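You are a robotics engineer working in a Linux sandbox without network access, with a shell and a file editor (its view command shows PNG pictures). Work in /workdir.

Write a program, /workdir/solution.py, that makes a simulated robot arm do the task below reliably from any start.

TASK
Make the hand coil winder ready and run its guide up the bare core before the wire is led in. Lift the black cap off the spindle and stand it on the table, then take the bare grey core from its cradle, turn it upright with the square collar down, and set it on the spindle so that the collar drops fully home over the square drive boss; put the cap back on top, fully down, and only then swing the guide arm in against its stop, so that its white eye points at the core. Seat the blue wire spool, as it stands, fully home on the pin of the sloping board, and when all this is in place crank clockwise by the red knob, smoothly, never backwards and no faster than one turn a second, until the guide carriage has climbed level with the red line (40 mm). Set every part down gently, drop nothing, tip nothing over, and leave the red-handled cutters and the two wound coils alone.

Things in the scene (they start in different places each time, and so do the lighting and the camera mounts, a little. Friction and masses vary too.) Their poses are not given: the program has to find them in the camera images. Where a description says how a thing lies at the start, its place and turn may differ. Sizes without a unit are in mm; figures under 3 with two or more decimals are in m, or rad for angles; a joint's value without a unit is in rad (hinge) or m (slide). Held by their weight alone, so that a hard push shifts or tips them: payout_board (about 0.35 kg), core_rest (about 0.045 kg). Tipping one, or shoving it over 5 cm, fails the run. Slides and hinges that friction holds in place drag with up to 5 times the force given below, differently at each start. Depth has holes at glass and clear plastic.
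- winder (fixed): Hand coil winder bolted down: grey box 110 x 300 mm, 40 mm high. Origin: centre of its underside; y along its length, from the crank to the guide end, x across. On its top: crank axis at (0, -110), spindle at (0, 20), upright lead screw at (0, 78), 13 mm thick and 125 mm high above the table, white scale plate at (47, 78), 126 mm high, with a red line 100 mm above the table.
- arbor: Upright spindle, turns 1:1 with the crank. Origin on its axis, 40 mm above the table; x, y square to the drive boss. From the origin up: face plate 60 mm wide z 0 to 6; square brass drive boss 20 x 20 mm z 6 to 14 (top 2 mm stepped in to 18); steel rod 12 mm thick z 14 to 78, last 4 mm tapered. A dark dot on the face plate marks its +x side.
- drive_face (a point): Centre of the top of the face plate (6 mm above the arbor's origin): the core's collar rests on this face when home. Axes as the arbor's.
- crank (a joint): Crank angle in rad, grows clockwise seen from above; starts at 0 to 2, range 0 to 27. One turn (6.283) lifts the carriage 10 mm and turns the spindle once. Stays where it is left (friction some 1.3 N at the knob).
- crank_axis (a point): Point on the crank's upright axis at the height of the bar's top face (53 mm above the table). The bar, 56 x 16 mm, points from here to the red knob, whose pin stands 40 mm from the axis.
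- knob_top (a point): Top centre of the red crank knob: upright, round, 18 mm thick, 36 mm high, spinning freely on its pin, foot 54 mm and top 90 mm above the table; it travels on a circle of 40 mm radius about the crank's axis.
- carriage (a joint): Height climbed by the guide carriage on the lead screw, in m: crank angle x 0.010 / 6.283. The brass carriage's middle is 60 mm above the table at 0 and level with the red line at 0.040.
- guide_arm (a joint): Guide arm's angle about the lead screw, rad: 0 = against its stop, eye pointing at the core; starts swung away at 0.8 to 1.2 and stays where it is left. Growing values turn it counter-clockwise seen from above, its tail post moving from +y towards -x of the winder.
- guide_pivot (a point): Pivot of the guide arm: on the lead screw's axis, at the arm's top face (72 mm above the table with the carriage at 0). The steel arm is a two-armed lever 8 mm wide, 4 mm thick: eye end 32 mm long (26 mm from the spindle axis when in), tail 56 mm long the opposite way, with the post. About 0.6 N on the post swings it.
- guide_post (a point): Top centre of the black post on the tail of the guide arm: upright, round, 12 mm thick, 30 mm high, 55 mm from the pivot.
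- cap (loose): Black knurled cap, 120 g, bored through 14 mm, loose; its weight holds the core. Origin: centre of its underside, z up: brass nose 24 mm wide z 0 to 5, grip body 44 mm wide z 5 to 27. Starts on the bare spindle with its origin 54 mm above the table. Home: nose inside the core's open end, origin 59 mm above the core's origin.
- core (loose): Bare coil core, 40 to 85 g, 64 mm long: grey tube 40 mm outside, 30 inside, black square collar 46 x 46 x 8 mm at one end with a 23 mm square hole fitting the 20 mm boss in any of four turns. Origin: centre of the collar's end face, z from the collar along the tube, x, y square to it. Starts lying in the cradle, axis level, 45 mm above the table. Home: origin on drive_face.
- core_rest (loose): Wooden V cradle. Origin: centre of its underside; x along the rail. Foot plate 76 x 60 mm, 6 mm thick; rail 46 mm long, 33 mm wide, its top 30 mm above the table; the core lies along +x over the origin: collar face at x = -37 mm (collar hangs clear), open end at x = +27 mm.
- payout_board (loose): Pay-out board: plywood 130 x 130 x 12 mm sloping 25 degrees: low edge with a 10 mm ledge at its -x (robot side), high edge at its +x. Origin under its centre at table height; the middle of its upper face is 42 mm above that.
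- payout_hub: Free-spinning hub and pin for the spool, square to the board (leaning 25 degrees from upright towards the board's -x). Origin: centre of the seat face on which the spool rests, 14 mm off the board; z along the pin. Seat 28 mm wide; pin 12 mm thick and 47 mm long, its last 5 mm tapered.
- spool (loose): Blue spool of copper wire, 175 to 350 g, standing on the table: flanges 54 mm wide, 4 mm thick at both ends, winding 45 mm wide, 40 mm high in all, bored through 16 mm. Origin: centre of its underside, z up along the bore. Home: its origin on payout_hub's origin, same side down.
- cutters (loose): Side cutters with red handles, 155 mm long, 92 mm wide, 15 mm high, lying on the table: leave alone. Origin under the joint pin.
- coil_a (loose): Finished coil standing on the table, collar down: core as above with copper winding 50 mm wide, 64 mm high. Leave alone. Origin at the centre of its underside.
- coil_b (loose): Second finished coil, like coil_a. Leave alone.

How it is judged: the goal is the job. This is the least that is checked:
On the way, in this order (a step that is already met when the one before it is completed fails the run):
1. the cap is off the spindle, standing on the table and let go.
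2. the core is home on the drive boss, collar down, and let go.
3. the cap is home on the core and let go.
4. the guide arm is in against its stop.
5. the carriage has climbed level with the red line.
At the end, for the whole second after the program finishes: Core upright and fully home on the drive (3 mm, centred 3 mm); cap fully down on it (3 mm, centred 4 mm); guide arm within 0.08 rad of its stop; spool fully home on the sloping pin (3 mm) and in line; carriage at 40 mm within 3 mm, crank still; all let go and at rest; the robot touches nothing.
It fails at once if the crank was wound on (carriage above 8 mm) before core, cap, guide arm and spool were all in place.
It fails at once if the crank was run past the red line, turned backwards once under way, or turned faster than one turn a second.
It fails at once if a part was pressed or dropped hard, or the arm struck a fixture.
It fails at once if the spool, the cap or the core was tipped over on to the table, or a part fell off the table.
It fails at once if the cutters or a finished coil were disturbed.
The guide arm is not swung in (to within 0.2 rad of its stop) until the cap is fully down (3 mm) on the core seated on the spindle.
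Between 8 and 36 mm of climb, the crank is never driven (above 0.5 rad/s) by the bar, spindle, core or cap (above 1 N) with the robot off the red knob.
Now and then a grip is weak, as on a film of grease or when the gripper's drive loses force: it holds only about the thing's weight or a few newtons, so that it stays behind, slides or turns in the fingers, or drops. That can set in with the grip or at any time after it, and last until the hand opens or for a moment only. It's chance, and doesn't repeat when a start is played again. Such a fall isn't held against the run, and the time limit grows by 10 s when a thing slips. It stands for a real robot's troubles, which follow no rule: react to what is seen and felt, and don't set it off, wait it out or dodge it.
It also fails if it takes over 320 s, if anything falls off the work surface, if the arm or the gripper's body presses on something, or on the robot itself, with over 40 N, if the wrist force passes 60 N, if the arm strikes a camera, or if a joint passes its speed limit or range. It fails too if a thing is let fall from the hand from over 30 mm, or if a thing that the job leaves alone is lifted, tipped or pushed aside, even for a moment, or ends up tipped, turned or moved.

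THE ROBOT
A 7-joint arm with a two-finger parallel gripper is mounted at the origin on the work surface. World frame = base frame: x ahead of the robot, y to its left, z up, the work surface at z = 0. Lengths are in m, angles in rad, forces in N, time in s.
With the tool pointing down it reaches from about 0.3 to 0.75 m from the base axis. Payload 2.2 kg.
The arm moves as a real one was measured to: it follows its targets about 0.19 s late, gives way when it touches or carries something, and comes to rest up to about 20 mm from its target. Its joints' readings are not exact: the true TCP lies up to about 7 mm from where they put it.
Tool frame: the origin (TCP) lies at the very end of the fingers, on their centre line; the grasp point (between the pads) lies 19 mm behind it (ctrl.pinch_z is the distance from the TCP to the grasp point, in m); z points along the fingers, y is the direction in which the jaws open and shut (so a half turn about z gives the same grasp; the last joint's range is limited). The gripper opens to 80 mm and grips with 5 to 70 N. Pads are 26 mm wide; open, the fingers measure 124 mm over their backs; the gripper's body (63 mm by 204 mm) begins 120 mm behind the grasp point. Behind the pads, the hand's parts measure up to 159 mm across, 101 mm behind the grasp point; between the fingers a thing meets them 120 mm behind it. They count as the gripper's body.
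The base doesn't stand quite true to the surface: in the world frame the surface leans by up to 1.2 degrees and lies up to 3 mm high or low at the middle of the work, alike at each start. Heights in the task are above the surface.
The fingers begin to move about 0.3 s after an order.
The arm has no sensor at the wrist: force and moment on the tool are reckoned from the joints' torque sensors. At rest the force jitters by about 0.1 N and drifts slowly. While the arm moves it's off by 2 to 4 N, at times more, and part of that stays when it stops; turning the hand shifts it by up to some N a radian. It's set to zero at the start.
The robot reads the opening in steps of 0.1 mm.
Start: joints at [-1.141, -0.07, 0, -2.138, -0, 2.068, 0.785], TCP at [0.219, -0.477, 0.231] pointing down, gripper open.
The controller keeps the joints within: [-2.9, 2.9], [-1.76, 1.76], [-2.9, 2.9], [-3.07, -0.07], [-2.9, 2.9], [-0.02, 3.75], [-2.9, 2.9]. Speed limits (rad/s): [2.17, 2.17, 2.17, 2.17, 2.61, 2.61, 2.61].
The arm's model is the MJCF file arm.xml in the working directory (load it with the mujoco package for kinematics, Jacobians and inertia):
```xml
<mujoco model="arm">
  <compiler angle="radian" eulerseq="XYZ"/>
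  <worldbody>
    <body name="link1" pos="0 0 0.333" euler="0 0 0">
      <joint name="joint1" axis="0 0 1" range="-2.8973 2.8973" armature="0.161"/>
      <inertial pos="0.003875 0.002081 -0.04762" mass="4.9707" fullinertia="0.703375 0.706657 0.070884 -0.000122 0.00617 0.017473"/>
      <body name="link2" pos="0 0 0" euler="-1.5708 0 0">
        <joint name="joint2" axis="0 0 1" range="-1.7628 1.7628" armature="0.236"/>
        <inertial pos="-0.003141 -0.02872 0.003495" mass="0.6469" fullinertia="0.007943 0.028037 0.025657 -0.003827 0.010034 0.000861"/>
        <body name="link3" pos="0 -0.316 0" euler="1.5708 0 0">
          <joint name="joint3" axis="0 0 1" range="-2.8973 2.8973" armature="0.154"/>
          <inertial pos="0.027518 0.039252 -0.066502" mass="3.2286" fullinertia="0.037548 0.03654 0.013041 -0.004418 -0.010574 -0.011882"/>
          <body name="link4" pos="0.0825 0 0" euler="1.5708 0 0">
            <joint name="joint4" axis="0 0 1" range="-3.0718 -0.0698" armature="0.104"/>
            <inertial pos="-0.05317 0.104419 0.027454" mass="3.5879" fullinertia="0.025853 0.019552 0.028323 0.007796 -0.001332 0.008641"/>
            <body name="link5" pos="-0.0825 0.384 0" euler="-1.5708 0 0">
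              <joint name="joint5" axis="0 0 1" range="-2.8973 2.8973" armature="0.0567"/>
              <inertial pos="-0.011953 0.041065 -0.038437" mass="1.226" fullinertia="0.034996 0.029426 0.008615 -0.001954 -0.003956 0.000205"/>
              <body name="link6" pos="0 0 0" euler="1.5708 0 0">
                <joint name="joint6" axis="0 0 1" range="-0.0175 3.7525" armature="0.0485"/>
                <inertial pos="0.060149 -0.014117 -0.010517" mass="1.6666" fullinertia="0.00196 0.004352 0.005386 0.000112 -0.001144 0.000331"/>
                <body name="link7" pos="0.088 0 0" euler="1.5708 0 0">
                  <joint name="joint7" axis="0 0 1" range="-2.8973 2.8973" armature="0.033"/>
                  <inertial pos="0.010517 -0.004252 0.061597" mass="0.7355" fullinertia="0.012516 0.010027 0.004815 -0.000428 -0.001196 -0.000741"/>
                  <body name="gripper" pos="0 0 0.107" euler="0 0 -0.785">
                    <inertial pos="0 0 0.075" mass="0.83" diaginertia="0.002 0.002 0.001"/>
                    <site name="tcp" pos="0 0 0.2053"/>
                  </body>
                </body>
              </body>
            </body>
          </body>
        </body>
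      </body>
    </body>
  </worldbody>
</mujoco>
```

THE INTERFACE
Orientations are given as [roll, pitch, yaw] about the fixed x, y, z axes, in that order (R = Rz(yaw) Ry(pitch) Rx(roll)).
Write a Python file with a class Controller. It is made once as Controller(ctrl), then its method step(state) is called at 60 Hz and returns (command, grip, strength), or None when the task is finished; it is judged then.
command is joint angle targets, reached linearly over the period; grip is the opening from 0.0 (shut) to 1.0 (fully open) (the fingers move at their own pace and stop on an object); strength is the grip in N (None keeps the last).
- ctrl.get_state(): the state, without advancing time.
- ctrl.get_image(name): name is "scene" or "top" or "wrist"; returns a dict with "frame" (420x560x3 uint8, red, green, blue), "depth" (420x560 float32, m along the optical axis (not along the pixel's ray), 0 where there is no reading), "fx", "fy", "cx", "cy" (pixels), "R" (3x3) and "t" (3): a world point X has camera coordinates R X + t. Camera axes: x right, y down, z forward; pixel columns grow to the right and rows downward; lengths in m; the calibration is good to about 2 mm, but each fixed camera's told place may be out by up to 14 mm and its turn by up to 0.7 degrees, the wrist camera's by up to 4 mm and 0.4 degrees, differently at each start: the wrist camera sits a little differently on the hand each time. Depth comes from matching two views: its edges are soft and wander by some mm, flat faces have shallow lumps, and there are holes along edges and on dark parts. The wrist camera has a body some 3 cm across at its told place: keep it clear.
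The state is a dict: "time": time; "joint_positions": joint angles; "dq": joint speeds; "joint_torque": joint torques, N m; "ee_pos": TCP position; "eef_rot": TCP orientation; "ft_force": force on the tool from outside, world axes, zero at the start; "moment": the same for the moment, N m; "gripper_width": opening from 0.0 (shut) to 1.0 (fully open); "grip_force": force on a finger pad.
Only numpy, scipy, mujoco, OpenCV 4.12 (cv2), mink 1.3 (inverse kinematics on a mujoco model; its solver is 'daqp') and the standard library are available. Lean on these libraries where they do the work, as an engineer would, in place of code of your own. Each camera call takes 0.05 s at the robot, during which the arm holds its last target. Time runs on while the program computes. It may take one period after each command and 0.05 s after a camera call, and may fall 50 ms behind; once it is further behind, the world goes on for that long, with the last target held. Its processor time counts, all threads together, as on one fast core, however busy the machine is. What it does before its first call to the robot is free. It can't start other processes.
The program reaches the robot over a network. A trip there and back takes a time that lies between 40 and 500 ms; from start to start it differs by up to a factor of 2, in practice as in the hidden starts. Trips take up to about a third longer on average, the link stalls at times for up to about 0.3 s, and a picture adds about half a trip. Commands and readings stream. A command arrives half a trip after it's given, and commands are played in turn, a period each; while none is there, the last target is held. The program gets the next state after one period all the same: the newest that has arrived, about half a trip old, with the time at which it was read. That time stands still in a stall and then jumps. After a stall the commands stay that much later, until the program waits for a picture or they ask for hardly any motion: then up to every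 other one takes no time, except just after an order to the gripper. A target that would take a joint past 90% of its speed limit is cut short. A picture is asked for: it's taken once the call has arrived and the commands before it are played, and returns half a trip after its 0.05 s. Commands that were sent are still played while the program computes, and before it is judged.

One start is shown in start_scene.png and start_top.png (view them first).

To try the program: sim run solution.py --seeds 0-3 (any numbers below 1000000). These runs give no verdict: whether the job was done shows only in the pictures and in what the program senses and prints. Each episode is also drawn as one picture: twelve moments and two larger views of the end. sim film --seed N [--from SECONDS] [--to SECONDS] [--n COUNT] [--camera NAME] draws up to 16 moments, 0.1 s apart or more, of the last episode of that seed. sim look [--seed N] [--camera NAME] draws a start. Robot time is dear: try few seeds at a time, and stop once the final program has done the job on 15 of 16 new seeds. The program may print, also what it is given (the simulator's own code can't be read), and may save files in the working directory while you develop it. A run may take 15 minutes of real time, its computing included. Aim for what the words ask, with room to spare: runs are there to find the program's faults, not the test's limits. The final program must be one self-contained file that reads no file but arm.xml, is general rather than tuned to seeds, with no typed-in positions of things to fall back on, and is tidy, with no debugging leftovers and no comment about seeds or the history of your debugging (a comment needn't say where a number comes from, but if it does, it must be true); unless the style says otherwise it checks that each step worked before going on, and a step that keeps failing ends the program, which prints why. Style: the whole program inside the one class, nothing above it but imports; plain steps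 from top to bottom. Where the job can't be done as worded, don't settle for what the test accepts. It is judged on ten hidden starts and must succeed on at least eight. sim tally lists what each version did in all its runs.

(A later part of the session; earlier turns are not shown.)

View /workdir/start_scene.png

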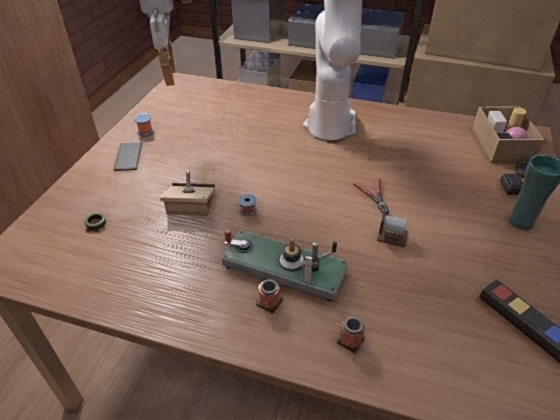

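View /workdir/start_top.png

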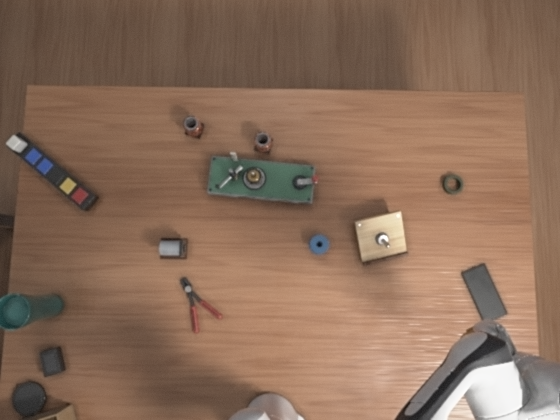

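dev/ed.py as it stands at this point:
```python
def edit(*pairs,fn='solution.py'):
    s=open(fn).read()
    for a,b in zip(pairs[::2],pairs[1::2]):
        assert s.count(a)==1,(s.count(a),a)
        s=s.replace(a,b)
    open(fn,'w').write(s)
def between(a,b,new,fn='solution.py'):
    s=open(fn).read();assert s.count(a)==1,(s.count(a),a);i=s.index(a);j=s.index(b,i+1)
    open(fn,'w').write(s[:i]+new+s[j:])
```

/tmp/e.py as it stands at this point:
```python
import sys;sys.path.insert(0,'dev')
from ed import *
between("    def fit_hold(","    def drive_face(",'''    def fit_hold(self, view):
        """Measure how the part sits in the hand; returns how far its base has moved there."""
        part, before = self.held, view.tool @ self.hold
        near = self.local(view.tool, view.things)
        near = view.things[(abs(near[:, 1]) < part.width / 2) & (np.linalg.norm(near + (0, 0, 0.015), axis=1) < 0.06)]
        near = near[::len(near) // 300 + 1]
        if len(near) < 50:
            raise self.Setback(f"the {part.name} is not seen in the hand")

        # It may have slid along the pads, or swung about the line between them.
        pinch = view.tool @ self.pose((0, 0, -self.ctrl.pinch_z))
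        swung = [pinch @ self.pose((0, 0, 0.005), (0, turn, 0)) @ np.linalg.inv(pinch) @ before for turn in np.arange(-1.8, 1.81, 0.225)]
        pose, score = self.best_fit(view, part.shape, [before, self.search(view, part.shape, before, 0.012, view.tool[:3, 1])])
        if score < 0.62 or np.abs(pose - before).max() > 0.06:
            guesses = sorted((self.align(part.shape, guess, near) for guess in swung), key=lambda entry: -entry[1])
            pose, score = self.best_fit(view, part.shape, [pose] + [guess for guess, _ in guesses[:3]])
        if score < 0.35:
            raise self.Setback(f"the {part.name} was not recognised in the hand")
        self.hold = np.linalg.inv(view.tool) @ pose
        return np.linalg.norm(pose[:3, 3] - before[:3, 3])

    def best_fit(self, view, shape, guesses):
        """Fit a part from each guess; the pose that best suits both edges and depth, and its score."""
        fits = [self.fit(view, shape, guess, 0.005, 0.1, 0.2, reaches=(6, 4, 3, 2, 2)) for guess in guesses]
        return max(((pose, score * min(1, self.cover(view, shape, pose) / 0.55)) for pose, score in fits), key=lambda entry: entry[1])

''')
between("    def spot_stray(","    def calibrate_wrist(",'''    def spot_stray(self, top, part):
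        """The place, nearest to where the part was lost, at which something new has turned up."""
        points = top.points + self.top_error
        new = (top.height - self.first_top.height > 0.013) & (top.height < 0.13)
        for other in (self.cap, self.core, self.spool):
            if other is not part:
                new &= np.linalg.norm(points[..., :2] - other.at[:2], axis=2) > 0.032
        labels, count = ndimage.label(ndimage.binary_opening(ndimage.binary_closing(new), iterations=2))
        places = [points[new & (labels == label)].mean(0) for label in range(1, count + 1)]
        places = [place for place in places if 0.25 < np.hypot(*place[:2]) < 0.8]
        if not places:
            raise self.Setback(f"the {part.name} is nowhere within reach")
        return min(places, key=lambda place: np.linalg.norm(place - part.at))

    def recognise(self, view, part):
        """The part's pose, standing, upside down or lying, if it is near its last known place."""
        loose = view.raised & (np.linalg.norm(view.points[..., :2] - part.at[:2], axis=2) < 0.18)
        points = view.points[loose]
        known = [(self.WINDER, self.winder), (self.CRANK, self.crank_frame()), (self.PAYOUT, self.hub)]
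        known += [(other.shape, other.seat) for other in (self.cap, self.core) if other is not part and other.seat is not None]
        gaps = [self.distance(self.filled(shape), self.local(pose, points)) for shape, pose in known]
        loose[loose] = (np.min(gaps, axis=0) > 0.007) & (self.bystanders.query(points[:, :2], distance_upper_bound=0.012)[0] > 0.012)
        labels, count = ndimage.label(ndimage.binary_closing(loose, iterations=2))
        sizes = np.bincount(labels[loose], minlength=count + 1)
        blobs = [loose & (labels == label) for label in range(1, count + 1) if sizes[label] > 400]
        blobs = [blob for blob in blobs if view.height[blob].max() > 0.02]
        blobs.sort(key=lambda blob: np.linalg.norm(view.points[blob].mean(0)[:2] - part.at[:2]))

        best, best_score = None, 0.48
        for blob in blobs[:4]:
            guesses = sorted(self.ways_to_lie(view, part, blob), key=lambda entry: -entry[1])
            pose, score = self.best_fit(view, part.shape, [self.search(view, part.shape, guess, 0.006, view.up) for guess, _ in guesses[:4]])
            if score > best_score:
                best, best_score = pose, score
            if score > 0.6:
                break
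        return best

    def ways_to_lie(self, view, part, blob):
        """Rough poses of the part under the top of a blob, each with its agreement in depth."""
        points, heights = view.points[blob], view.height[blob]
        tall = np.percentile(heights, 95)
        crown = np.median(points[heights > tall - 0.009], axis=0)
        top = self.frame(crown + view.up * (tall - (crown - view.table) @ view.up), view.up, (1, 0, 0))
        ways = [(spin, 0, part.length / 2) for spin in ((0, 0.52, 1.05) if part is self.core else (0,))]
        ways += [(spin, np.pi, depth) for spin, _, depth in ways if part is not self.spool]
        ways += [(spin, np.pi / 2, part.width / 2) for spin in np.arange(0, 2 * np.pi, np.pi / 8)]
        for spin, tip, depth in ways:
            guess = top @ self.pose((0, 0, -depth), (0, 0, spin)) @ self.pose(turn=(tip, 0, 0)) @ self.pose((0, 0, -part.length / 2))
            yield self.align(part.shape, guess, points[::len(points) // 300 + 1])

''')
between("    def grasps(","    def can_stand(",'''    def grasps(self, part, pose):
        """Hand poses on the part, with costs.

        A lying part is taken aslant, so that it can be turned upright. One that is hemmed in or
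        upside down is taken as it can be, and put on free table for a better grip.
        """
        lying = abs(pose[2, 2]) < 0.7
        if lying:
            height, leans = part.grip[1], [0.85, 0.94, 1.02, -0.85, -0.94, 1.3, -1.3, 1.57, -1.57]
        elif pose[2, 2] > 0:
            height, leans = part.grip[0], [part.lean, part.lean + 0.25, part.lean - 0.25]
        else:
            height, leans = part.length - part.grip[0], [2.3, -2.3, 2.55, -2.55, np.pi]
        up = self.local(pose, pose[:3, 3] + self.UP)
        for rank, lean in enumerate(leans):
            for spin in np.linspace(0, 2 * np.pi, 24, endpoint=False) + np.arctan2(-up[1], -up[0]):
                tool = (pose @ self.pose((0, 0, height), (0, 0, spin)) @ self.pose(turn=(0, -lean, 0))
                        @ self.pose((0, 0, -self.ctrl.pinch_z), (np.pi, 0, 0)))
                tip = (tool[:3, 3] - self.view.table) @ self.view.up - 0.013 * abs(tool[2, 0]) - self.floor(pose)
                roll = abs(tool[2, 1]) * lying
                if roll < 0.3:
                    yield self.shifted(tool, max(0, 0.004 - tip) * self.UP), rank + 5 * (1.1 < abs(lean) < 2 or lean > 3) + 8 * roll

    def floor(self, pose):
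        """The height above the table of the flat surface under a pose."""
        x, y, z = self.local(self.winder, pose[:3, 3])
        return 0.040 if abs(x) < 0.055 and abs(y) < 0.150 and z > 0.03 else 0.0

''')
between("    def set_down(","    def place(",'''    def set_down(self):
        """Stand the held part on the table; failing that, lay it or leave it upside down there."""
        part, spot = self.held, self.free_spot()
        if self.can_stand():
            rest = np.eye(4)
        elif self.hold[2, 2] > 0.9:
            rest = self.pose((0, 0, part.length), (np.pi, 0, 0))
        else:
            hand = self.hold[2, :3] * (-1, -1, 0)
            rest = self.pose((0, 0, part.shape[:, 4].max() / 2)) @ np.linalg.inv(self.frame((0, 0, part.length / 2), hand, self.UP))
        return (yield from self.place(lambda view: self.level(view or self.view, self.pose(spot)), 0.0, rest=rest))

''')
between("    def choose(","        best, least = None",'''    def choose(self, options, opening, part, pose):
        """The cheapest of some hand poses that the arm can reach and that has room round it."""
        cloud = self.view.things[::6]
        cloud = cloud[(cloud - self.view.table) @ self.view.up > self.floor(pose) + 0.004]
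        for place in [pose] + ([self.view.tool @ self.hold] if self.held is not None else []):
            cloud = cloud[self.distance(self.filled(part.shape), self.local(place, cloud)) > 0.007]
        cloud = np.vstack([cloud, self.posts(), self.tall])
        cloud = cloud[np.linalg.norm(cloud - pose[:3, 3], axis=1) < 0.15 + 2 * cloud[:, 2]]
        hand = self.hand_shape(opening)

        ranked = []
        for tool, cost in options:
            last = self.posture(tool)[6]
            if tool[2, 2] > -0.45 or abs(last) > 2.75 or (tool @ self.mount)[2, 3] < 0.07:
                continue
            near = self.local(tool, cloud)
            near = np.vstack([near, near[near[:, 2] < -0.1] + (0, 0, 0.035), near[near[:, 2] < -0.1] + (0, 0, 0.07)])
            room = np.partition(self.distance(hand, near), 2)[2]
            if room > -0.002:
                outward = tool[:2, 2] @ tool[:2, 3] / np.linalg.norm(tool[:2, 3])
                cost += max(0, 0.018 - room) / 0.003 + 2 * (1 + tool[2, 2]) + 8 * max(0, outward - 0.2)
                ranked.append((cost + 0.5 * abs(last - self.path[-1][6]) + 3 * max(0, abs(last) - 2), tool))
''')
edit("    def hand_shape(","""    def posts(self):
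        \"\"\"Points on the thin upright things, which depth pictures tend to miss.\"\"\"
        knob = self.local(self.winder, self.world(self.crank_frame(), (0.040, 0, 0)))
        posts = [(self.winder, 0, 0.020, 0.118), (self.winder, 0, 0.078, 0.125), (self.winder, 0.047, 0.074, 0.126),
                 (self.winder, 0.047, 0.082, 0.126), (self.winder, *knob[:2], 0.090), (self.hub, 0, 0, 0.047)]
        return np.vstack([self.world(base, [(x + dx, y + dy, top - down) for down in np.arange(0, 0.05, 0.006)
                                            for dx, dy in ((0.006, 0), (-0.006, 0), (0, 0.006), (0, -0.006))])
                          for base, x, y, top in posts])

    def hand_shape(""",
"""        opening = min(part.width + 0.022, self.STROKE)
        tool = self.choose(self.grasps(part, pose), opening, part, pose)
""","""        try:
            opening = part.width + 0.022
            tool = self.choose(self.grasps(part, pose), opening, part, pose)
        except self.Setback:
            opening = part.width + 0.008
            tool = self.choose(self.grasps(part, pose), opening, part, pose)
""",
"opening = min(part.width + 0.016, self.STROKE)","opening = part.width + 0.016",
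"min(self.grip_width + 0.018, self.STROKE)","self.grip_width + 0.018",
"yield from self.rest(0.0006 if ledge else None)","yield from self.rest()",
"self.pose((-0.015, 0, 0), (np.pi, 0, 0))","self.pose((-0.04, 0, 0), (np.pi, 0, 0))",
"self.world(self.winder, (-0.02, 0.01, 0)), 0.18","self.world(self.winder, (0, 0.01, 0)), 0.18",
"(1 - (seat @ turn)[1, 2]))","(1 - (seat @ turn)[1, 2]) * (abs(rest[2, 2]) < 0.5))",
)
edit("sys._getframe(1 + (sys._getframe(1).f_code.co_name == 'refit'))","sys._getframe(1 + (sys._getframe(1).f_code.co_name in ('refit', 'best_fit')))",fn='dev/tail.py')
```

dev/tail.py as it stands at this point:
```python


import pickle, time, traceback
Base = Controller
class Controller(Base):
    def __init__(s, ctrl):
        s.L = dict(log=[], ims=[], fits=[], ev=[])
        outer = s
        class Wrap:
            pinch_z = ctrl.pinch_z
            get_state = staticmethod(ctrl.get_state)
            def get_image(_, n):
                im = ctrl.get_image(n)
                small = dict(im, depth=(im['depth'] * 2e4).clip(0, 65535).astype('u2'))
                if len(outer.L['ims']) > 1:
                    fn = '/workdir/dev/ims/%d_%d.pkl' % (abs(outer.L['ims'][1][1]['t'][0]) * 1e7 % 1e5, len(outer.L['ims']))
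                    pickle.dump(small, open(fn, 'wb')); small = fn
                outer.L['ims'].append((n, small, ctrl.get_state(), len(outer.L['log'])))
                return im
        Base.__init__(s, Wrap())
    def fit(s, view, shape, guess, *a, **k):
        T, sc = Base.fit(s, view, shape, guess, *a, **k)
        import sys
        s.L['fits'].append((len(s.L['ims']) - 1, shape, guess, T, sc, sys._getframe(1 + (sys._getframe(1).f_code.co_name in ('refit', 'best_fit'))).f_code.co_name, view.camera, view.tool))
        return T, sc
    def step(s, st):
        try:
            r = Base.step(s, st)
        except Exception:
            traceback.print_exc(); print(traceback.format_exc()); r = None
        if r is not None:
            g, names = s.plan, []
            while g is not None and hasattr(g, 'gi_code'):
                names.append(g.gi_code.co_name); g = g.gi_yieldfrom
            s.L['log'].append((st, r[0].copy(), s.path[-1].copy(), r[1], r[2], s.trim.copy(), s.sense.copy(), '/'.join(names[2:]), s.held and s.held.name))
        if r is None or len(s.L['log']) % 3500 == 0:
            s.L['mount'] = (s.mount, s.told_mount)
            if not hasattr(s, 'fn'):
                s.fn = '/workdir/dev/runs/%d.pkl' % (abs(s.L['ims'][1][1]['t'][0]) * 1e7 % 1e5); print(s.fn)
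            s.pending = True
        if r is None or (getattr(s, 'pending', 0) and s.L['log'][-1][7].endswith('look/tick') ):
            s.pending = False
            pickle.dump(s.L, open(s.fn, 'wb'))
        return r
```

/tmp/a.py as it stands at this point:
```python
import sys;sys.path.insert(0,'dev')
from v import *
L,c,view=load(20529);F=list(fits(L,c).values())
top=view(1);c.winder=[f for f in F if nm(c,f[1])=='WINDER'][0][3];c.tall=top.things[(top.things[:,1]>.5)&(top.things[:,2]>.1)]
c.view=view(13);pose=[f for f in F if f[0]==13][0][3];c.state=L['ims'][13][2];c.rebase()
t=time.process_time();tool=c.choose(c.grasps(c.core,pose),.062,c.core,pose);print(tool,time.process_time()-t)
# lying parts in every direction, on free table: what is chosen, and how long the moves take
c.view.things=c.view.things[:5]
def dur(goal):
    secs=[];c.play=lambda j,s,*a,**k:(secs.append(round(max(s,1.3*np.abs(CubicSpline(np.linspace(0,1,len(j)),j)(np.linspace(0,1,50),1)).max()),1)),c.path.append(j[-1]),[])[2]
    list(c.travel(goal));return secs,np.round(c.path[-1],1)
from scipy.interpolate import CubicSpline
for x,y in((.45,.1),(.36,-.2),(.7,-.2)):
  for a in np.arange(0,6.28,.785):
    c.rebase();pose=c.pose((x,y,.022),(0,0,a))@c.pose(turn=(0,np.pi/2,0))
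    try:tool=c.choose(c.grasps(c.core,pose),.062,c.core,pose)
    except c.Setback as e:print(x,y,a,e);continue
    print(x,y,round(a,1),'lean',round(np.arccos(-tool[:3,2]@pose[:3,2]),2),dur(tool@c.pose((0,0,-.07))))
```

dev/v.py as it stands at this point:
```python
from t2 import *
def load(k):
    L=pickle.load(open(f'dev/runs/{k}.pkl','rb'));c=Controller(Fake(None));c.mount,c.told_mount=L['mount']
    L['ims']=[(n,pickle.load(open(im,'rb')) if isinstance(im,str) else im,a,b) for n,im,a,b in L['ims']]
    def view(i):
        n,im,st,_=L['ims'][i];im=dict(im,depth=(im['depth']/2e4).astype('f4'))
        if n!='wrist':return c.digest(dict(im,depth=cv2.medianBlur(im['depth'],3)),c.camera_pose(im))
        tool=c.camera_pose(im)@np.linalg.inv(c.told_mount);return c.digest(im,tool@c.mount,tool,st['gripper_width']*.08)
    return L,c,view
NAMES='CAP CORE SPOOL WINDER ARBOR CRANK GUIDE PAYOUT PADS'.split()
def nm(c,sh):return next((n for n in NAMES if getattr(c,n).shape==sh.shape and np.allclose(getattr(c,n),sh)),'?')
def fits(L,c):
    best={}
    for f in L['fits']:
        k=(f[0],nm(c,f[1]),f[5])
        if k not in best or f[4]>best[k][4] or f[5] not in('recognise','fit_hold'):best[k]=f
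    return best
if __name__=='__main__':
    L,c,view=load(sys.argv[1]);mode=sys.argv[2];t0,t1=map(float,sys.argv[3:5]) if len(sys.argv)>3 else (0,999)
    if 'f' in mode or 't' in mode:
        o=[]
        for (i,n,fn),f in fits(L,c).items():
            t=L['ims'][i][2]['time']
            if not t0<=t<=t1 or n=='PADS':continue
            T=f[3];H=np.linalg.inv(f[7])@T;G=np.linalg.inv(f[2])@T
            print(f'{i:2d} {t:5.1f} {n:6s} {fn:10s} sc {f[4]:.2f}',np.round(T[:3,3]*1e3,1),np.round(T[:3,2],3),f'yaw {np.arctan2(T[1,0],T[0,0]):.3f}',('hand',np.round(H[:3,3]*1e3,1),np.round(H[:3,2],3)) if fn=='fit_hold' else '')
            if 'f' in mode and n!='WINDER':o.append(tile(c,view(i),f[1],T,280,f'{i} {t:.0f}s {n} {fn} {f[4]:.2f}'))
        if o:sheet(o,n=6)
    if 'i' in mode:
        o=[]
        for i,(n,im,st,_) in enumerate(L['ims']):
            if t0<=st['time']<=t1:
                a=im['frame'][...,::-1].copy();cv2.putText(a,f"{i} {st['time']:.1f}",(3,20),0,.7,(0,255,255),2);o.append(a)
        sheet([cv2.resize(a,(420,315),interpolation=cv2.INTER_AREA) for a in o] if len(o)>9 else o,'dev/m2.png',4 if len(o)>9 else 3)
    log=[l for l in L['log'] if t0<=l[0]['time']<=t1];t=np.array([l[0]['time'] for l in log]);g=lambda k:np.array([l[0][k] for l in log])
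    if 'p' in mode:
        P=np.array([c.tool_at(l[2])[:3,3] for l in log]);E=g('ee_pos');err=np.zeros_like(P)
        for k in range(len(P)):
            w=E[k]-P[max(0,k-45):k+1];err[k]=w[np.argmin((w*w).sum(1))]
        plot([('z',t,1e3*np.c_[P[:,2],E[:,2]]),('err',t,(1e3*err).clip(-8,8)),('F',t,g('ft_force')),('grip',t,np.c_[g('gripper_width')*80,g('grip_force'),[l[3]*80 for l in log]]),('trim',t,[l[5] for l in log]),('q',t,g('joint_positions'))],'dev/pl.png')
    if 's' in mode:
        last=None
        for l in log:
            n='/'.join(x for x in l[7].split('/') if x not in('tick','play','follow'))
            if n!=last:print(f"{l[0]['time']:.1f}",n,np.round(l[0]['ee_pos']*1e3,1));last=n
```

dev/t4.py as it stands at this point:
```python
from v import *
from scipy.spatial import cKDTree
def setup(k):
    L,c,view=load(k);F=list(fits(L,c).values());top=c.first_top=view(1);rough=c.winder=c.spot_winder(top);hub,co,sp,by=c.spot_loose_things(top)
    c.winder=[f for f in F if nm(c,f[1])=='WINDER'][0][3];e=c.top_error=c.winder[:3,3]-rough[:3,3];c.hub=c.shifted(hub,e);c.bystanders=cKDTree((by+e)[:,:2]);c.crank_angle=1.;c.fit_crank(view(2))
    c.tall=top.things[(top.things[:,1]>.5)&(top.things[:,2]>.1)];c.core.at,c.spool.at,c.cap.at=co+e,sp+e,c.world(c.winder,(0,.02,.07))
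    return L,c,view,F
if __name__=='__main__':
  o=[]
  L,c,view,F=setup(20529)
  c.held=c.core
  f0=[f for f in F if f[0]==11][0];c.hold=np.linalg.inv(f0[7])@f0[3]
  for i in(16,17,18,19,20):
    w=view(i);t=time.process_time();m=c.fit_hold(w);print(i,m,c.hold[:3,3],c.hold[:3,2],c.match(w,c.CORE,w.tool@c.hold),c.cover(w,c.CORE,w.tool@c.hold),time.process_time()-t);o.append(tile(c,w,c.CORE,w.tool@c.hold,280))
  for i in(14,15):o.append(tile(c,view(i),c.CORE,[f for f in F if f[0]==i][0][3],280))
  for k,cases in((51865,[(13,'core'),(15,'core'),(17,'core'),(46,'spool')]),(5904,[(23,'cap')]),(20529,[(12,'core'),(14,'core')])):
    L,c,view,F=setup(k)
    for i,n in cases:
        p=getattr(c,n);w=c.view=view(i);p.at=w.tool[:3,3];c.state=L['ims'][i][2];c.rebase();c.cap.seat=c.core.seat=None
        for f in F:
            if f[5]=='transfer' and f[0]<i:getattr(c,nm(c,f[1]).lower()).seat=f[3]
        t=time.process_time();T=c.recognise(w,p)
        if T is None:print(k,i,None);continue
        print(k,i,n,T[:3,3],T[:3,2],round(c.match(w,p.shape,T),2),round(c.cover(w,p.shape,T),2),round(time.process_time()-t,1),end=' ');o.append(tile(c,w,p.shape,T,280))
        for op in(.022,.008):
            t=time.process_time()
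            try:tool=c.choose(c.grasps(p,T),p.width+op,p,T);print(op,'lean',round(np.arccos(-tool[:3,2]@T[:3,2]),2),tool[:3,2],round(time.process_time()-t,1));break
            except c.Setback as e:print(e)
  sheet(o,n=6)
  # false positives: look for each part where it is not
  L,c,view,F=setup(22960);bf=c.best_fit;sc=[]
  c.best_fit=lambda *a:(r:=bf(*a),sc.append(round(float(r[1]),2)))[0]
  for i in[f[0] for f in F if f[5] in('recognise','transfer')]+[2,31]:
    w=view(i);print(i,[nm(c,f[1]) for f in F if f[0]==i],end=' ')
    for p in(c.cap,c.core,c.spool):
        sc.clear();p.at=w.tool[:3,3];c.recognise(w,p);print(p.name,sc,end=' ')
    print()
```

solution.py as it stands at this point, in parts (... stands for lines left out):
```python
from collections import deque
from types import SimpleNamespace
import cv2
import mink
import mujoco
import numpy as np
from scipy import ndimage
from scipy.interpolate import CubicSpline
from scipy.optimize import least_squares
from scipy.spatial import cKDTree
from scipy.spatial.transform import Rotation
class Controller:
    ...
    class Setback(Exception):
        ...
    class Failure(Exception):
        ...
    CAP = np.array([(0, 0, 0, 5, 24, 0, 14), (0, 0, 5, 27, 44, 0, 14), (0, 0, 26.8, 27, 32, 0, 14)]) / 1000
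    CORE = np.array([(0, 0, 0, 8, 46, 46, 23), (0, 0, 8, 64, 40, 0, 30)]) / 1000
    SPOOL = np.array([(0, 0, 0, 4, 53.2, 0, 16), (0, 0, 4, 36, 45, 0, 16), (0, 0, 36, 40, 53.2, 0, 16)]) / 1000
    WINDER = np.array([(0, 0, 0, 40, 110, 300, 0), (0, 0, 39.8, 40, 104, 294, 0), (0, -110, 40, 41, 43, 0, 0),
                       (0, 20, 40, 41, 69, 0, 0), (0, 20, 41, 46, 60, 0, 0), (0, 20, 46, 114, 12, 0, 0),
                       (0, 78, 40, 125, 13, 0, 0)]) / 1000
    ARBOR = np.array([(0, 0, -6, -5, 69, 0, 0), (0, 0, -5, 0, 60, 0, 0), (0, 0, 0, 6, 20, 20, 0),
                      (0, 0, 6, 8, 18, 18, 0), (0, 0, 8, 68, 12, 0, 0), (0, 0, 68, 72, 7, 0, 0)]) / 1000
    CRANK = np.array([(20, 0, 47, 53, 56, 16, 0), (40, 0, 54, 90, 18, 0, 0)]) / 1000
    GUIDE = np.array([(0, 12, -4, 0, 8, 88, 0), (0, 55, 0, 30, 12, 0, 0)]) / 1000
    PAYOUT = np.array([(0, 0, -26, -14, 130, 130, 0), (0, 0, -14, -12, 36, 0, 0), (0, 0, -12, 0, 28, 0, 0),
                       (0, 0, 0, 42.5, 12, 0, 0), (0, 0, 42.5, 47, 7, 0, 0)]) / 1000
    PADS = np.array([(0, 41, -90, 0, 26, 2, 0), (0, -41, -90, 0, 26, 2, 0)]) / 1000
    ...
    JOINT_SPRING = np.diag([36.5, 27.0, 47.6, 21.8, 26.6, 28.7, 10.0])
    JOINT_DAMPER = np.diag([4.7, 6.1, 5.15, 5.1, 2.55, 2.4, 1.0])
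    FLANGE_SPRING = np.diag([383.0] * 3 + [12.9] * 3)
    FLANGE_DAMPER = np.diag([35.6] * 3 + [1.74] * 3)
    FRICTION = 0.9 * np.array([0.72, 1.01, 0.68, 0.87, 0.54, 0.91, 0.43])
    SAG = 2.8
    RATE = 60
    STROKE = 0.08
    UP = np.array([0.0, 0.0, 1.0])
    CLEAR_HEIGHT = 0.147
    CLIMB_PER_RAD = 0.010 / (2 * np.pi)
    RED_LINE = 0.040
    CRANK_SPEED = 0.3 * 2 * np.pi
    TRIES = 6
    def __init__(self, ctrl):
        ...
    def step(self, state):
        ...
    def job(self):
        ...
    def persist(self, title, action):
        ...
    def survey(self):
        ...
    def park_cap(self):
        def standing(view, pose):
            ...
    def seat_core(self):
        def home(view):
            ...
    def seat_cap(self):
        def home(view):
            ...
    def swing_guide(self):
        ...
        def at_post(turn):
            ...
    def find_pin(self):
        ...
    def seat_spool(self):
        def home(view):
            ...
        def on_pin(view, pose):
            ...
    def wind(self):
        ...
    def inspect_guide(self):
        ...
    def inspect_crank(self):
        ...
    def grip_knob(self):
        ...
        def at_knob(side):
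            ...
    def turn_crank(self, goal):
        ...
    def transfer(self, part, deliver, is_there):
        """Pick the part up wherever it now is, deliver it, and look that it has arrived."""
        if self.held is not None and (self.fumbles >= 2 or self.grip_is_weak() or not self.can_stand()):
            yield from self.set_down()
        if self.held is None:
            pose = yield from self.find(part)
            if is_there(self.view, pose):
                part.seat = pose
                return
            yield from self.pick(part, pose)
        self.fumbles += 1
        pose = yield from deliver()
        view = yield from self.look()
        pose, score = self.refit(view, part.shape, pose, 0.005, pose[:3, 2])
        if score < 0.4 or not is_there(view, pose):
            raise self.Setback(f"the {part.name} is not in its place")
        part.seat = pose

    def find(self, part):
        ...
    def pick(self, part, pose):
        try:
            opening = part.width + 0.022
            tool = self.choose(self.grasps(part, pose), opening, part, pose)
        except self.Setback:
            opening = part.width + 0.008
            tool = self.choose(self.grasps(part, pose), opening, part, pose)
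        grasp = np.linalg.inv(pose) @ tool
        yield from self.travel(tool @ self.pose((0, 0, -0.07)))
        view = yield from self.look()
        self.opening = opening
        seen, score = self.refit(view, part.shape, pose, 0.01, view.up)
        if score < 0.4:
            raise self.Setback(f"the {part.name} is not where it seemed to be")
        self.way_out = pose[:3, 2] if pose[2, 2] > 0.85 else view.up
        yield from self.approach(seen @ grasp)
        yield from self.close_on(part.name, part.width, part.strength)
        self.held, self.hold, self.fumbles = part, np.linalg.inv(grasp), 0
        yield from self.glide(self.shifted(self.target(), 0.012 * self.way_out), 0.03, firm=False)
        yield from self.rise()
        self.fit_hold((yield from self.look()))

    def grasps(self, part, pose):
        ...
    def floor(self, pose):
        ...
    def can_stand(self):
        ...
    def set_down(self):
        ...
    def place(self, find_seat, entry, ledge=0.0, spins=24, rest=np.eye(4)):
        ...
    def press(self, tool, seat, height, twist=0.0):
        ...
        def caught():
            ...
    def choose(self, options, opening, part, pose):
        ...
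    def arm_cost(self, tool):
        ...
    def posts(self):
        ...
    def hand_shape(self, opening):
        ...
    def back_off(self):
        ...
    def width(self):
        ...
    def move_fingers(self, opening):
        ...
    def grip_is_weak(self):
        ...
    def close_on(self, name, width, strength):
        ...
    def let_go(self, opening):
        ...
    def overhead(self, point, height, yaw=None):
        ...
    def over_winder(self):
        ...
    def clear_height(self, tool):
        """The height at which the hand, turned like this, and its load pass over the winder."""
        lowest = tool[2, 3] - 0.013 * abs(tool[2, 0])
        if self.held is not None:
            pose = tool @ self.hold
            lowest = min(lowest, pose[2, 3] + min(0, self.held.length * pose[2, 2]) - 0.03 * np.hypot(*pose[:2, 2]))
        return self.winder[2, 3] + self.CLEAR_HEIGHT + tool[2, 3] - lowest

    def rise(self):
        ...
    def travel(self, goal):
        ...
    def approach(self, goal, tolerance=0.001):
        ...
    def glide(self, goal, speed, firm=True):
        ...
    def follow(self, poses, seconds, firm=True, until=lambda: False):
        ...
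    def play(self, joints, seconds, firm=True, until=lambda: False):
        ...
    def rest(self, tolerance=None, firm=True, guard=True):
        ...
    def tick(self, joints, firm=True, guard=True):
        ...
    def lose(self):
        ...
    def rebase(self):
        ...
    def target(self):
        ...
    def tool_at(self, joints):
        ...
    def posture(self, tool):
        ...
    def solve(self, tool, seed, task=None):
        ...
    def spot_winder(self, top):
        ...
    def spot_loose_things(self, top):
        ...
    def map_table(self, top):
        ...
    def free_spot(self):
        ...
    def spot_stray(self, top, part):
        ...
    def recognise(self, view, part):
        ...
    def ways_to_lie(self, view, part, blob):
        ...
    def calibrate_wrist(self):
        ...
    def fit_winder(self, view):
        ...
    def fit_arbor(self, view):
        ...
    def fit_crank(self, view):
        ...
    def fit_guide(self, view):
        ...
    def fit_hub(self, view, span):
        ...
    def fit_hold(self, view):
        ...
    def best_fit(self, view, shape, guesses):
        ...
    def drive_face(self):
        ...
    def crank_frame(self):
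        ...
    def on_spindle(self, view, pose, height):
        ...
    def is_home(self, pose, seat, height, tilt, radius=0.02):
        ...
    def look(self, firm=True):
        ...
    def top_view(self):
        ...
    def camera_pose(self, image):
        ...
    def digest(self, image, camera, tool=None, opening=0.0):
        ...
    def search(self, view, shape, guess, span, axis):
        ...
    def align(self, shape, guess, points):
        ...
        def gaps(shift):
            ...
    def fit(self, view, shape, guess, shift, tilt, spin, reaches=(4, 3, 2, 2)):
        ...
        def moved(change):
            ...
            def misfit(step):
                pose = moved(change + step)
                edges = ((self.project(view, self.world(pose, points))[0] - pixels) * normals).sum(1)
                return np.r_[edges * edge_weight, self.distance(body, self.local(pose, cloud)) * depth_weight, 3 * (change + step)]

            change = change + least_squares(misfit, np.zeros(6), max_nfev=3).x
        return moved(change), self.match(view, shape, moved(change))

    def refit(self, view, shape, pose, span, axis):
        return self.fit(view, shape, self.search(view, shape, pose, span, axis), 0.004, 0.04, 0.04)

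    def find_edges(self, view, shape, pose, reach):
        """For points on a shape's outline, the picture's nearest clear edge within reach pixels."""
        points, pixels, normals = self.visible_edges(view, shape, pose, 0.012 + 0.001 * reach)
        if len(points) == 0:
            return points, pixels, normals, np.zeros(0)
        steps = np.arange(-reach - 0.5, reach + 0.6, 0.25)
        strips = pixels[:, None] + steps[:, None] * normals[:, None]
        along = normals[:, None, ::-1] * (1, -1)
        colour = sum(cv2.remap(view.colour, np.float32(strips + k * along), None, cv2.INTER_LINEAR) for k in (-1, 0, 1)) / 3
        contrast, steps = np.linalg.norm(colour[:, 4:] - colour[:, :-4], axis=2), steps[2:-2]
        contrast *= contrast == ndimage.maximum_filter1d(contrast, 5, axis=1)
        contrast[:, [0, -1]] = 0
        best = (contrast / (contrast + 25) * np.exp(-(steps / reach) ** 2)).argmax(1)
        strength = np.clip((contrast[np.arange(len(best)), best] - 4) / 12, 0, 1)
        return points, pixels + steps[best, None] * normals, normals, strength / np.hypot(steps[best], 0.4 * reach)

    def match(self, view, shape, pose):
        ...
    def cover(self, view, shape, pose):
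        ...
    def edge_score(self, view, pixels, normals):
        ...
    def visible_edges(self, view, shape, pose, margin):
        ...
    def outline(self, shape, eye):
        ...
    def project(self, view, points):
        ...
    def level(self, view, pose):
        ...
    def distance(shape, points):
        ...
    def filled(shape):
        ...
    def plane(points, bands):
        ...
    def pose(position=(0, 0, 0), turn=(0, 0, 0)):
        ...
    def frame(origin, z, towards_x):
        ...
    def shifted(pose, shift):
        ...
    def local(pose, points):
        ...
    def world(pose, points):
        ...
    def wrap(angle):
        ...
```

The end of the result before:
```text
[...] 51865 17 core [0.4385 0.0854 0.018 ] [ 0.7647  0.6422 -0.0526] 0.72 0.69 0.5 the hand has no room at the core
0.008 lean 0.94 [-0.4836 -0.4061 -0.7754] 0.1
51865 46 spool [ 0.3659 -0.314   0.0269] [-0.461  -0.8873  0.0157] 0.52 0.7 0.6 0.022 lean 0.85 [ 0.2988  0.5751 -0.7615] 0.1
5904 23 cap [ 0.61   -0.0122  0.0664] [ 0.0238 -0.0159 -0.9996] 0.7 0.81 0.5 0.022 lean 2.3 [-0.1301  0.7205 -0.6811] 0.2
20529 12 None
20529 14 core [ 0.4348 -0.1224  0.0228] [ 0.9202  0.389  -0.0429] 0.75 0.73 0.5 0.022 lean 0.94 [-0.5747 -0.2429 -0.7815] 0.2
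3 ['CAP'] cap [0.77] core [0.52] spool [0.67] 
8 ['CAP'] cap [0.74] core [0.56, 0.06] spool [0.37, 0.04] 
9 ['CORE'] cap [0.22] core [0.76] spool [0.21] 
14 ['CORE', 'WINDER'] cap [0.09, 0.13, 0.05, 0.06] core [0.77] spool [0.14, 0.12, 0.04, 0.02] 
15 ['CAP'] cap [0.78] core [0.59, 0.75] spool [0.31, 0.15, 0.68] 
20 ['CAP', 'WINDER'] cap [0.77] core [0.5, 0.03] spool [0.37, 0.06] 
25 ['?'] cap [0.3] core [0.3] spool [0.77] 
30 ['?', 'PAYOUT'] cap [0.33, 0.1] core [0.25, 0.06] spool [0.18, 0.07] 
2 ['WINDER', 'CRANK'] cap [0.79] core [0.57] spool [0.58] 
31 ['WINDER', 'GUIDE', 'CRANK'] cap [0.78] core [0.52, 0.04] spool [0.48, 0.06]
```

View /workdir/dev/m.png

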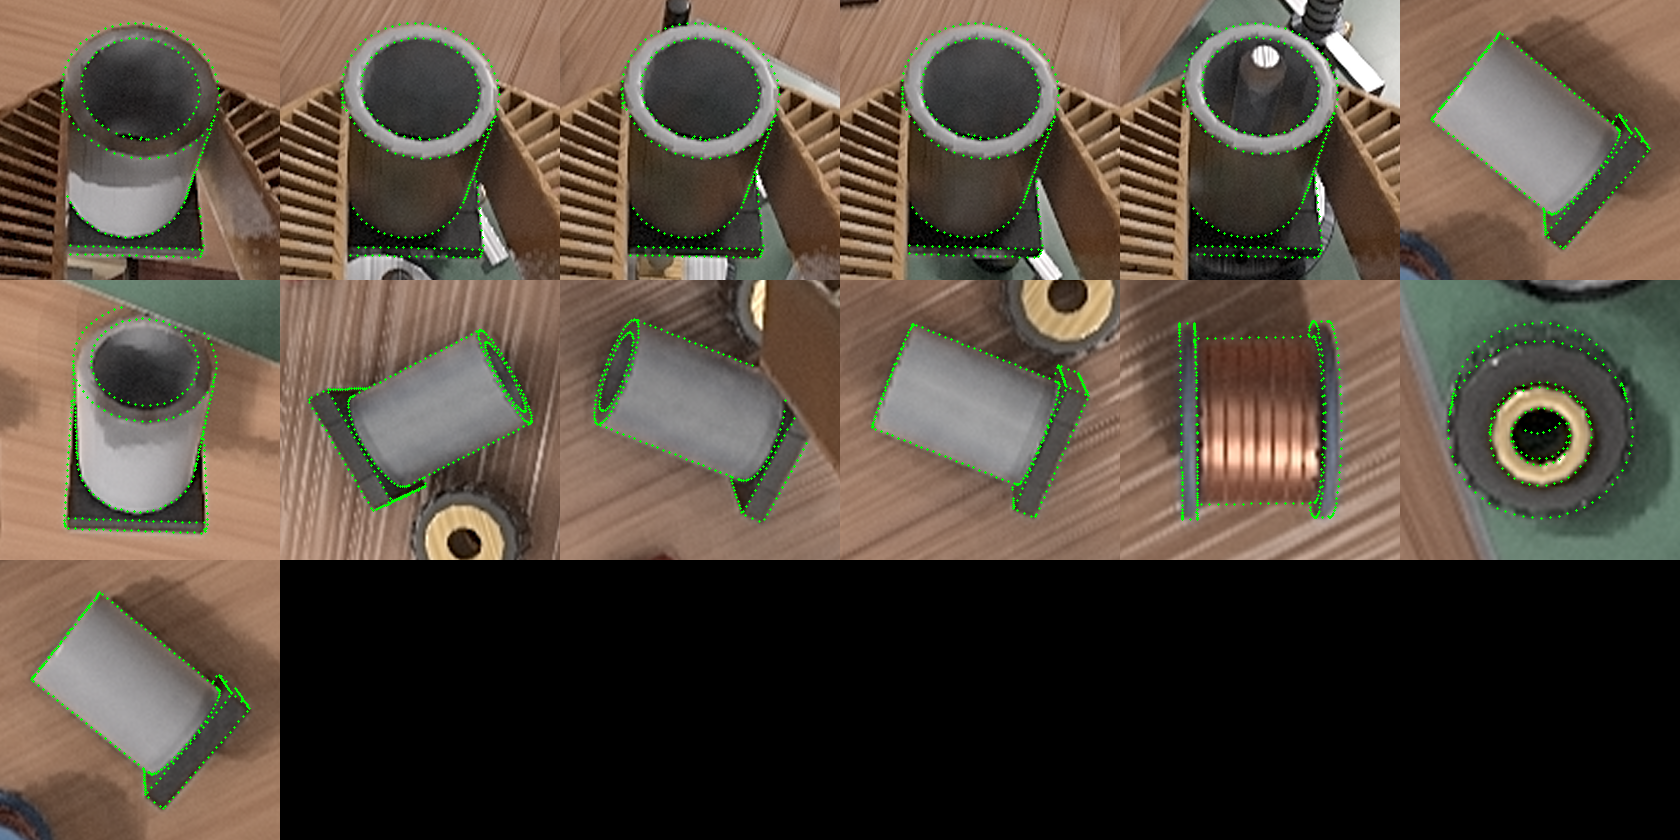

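```bash
cd /workdir; cat > /tmp/e.py <<'E'
import sys;sys.path.insert(0,'dev')
from ed import *
between("    def best_fit(","    def drive_face(",'''    def refit(self, view, part, pose):
        """Measure a part again that should be within a centimetre of a pose; also returns a score."""
        near = view.things[np.linalg.norm(view.things - pose[:3, 3], axis=1) < 0.08]
        near = near[self.distance(self.filled(part.shape), self.local(pose, near)) < 0.008]
        guesses = [pose, self.search(view, part.shape, pose, 0.01, view.up)]
        if len(near) > 50:
            guesses.append(self.align(part.shape, pose, near[::len(near) // 300 + 1])[0])
        return self.best_fit(view, part, guesses, tilt=0.04)

    def best_fit(self, view, part, guesses, tilt=0.1):
        """Fit a part from each guess; the pose that best suits both edges and depth, and its score."""
        best, most = (guesses[0], 0.0), 0.0
        for guess in guesses:
            pose, score = self.fit(view, part.shape, guess, 0.005, tilt, 2 * tilt, reaches=(6, 4, 3, 2, 2))
            cover = self.cover(view, part.shape, pose)
            sunk = self.lowest(part, pose, view.up) - view.table @ view.up < self.floor(pose) - 0.005
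            if score * cover > most and not sunk:
                best, most = (pose, score * min(1, cover / 0.55)), score * cover
        return best

    def lowest(self, part, pose, up):
        """How far along the direction up the part's lowest point lies."""
        slope = pose[:3, 2] @ up
        ends = np.min(part.shape[:, 2:4] * slope, axis=1)
        return pose[:3, 3] @ up + np.min(ends - part.shape[:, 4] / 2 * np.sqrt(max(0, 1 - slope ** 2)))

''')
between("    def refit(self, view, shape","    def find_edges(","")
edit("self.refit(view, part.shape, pose, 0.005, pose[:3, 2])","self.refit(view, part, pose)",
"self.refit(view, part.shape, pose, 0.01, view.up)","self.refit(view, part, pose)",
"self.best_fit(view, part.shape, [before","self.best_fit(view, part, [before",
"self.best_fit(view, part.shape, [pose]","self.best_fit(view, part, [pose]",
"self.best_fit(view, part.shape, [self.search","self.best_fit(view, part, [self.search",
"None, 0.48","None, 0.43",
"""        x, y, z = self.local(self.winder, pose[:3, 3])
        return 0.040 if abs(x) < 0.055 and abs(y) < 0.150 and z > 0.03 else 0.0""","""        x, y, _ = self.local(self.winder, pose[:3, 3])
        return 0.040 if abs(x) < 0.050 and abs(y) < 0.145 else 0.0""",
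"""            pose = tool @ self.hold
            lowest = min(lowest, pose[2, 3] + min(0, self.held.length * pose[2, 2]) - 0.03 * np.hypot(*pose[:2, 2]))
""","""            lowest = min(lowest, self.lowest(self.held, tool @ self.hold, self.UP))
""")
edit("sys._getframe(1 + (sys._getframe(1).f_code.co_name in ('refit', 'best_fit'))).f_code.co_name,","name,",
"        import sys\n","""        import sys
        name = sys._getframe(1).f_code.co_name
        if name == 'best_fit': return T, sc
""",
"    def step(s, st):","""    def best_fit(s, view, part, guesses, **k):
        T, sc = Base.best_fit(s, view, part, guesses, **k)
        import sys
        name = sys._getframe(1 + (sys._getframe(1).f_code.co_name == 'refit')).f_code.co_name
        s.L['fits'].append((len(s.L['ims']) - 1, part.shape, guesses[0], T, sc, name, view.camera, view.tool))
        return T, sc
    def step(s, st):""",fn='dev/tail.py')
edit("not in('recognise','fit_hold')","!='recognise'",fn='dev/v.py')
edit("  for i in(14,15):o.append","  T,sc=c.refit(view(15),c.core,[f for f in F if f[0]==14][0][3]);print('refit',T[:3,3],sc);o.append(tile(c,view(15),c.CORE,T,280))\n  for i in(14,15):o.append",
"lambda *a:(r:=bf(*a)","lambda *a,**k:(r:=bf(*a,**k)",fn='dev/t4.py')
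E
python /tmp/e.py; python dev/t4.py; cat > /tmp/a.py <<'E'
import sys;sys.path.insert(0,'dev')
from t4 import *
for k in(22960,5904,51865,77309,1449):
    L,c,view,F=setup(k);out=[]
    for f in F:
        if f[5] in('pick','transfer'):
            p={2:c.core}.get(len(f[1]),c.cap if f[1][0,4]<.03 else c.spool);w=view(f[0]);T0,s0=c.refit(w,p,f[3]);worst=0
            for d in np.random.default_rng(0).normal(0,.004,(4,3)):
                T,s=c.refit(w,p,c.shifted(f[3],d));worst=max(worst,np.linalg.norm(T[:3,3]-T0[:3,3]))
            out.append(f'{p.name}:{s0:.2f}/{np.linalg.norm(T0[:3,3]-f[3][:3,3])*1e3:.1f}/{worst*1e3:.1f}')
    print(k,*out)
E
python /tmp/a.py
```

```text
16 0.012085893378053178 [-0.0313  0.0001  0.0197] [ 0.7584 -0.0003 -0.6518] 0.7137767393670779 0.6481545529343107 0.1654867029999998
17 0.0003965323429228278 [-0.0316 -0.0002  0.0197] [ 0.7605  0.0047 -0.6493] 0.7301077688845236 0.6481961401453917 0.16957063700000008
18 0.00016139855811027584 [-0.0315 -0.0002  0.0196] [ 0.7606  0.0041 -0.6492] 0.7638524032769146 0.6351396264852036 0.15873891500000026
19 0.0001461103524820352 [-0.0314 -0.0002  0.0195] [ 0.7596  0.0053 -0.6504] 0.7218858835380754 0.6319396023566402 0.16121543400000027
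20 0.0011565307708247409 [-0.0323 -0.0004  0.0189] [ 0.7757  0.0084 -0.631 ] 0.7158370049263322 0.5542894370314794 0.1635549150000002
refit [ 0.4325 -0.1215  0.0195] 0.8353671215182783
51865 13 core [0.4384 0.0839 0.0162] [ 0.7689  0.637  -0.0549] 0.69 0.75 0.9 the hand has no room at the core
the hand has no room at the core
51865 15 core [0.4385 0.0851 0.0166] [ 0.765   0.6416 -0.0566] 0.69 0.62 0.5 the hand has no room at the core
0.008 lean 0.94 [-0.4862 -0.4078 -0.7729] 0.1
51865 17 core [0.4385 0.0854 0.018 ] [ 0.7647  0.6422 -0.0526] 0.72 0.69 0.5 the hand has no room at the core
0.008 lean 0.94 [-0.4836 -0.4061 -0.7754] 0.1
51865 46 spool [ 0.3659 -0.314   0.0269] [-0.461  -0.8873  0.0157] 0.52 0.7 0.5 0.022 lean 0.85 [ 0.2988  0.5751 -0.7615] 0.1
5904 23 cap [ 0.61   -0.0122  0.0664] [ 0.0238 -0.0159 -0.9996] 0.7 0.81 0.5 0.022 lean 2.3 [-0.1301  0.7205 -0.6811] 0.1
20529 12 None
20529 14 core [ 0.4348 -0.1224  0.0228] [ 0.9202  0.389  -0.0429] 0.75 0.73 0.5 0.022 lean 0.94 [-0.5747 -0.2429 -0.7815] 0.1
3 ['CAP'] cap [0.77] core [0.0] spool [0.67] 
8 ['CAP'] cap [0.74] core [0.0, 0.06] spool [0.0, 0.04] 
9 ['CORE'] cap [0.19] core [0.76] spool [0.2] 
14 ['CORE', 'WINDER'] cap [0.09, 0.09, 0.05, 0.06] core [0.77] spool [0.14, 0.0, 0.04, 0.02] 
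15 ['CAP'] cap [0.78] core [0.0, 0.75] spool [0.0, 0.15, 0.68] 
20 ['CAP', 'WINDER'] cap [0.77] core [0.5, 0.03] spool [0.37, 0.06] 
25 ['?'] cap [0.3] core [0.0] spool [0.77] 
30 ['?', 'PAYOUT'] cap [0.33, 0.08] core [0.25, 0.0] spool [0.18, 0.0] 
2 ['WINDER', 'CRANK'] cap [0.79] core [0.0] spool [0.58] 
31 ['WINDER', 'GUIDE', 'CRANK'] cap [0.78] core [0.52, 0.04] spool [0.48, 0.06] 
22960 cap:0.79/0.1/0.0 cap:0.76/0.1/0.0 core:0.81/0.3/0.1 core:0.77/0.1/0.1 cap:0.74/0.1/0.1 cap:0.78/0.2/0.2 spool:0.68/0.3/4.1 spool:0.74/0.2/0.2
5904 cap:0.72/0.0/0.2 cap:0.74/0.0/0.0 core:0.82/0.1/0.1 core:0.77/0.3/0.1 core:0.75/0.0/0.2 cap:0.72/0.1/0.0
51865 cap:0.77/0.2/0.2 cap:0.72/0.1/0.1 core:0.77/0.2/0.1 core:0.69/0.1/0.1 core:0.72/0.0/0.1 core:0.70/0.2/0.3 cap:0.71/0.1/0.1 cap:0.74/0.1/0.2 spool:0.65/0.2/4.1
77309 cap:0.70/0.3/0.3 cap:0.70/0.1/0.0 core:0.77/0.1/0.1 core:0.70/0.1/0.1 cap:0.70/0.1/0.0 cap:0.71/0.1/0.0 cap:0.74/0.2/0.3
1449 cap:0.77/0.3/0.3 cap:0.73/0.1/0.1 core:0.80/0.2/0.2 core:0.74/0.2/0.1 cap:0.75/0.2/0.0 cap:0.78/0.1/0.1 spool:0.66/0.2/4.1 spool:0.67/0.2/4.1 spool:0.66/0.3/4.1 spool:0.68/0.7/4.1 spool:0.68/0.7/4.1
```

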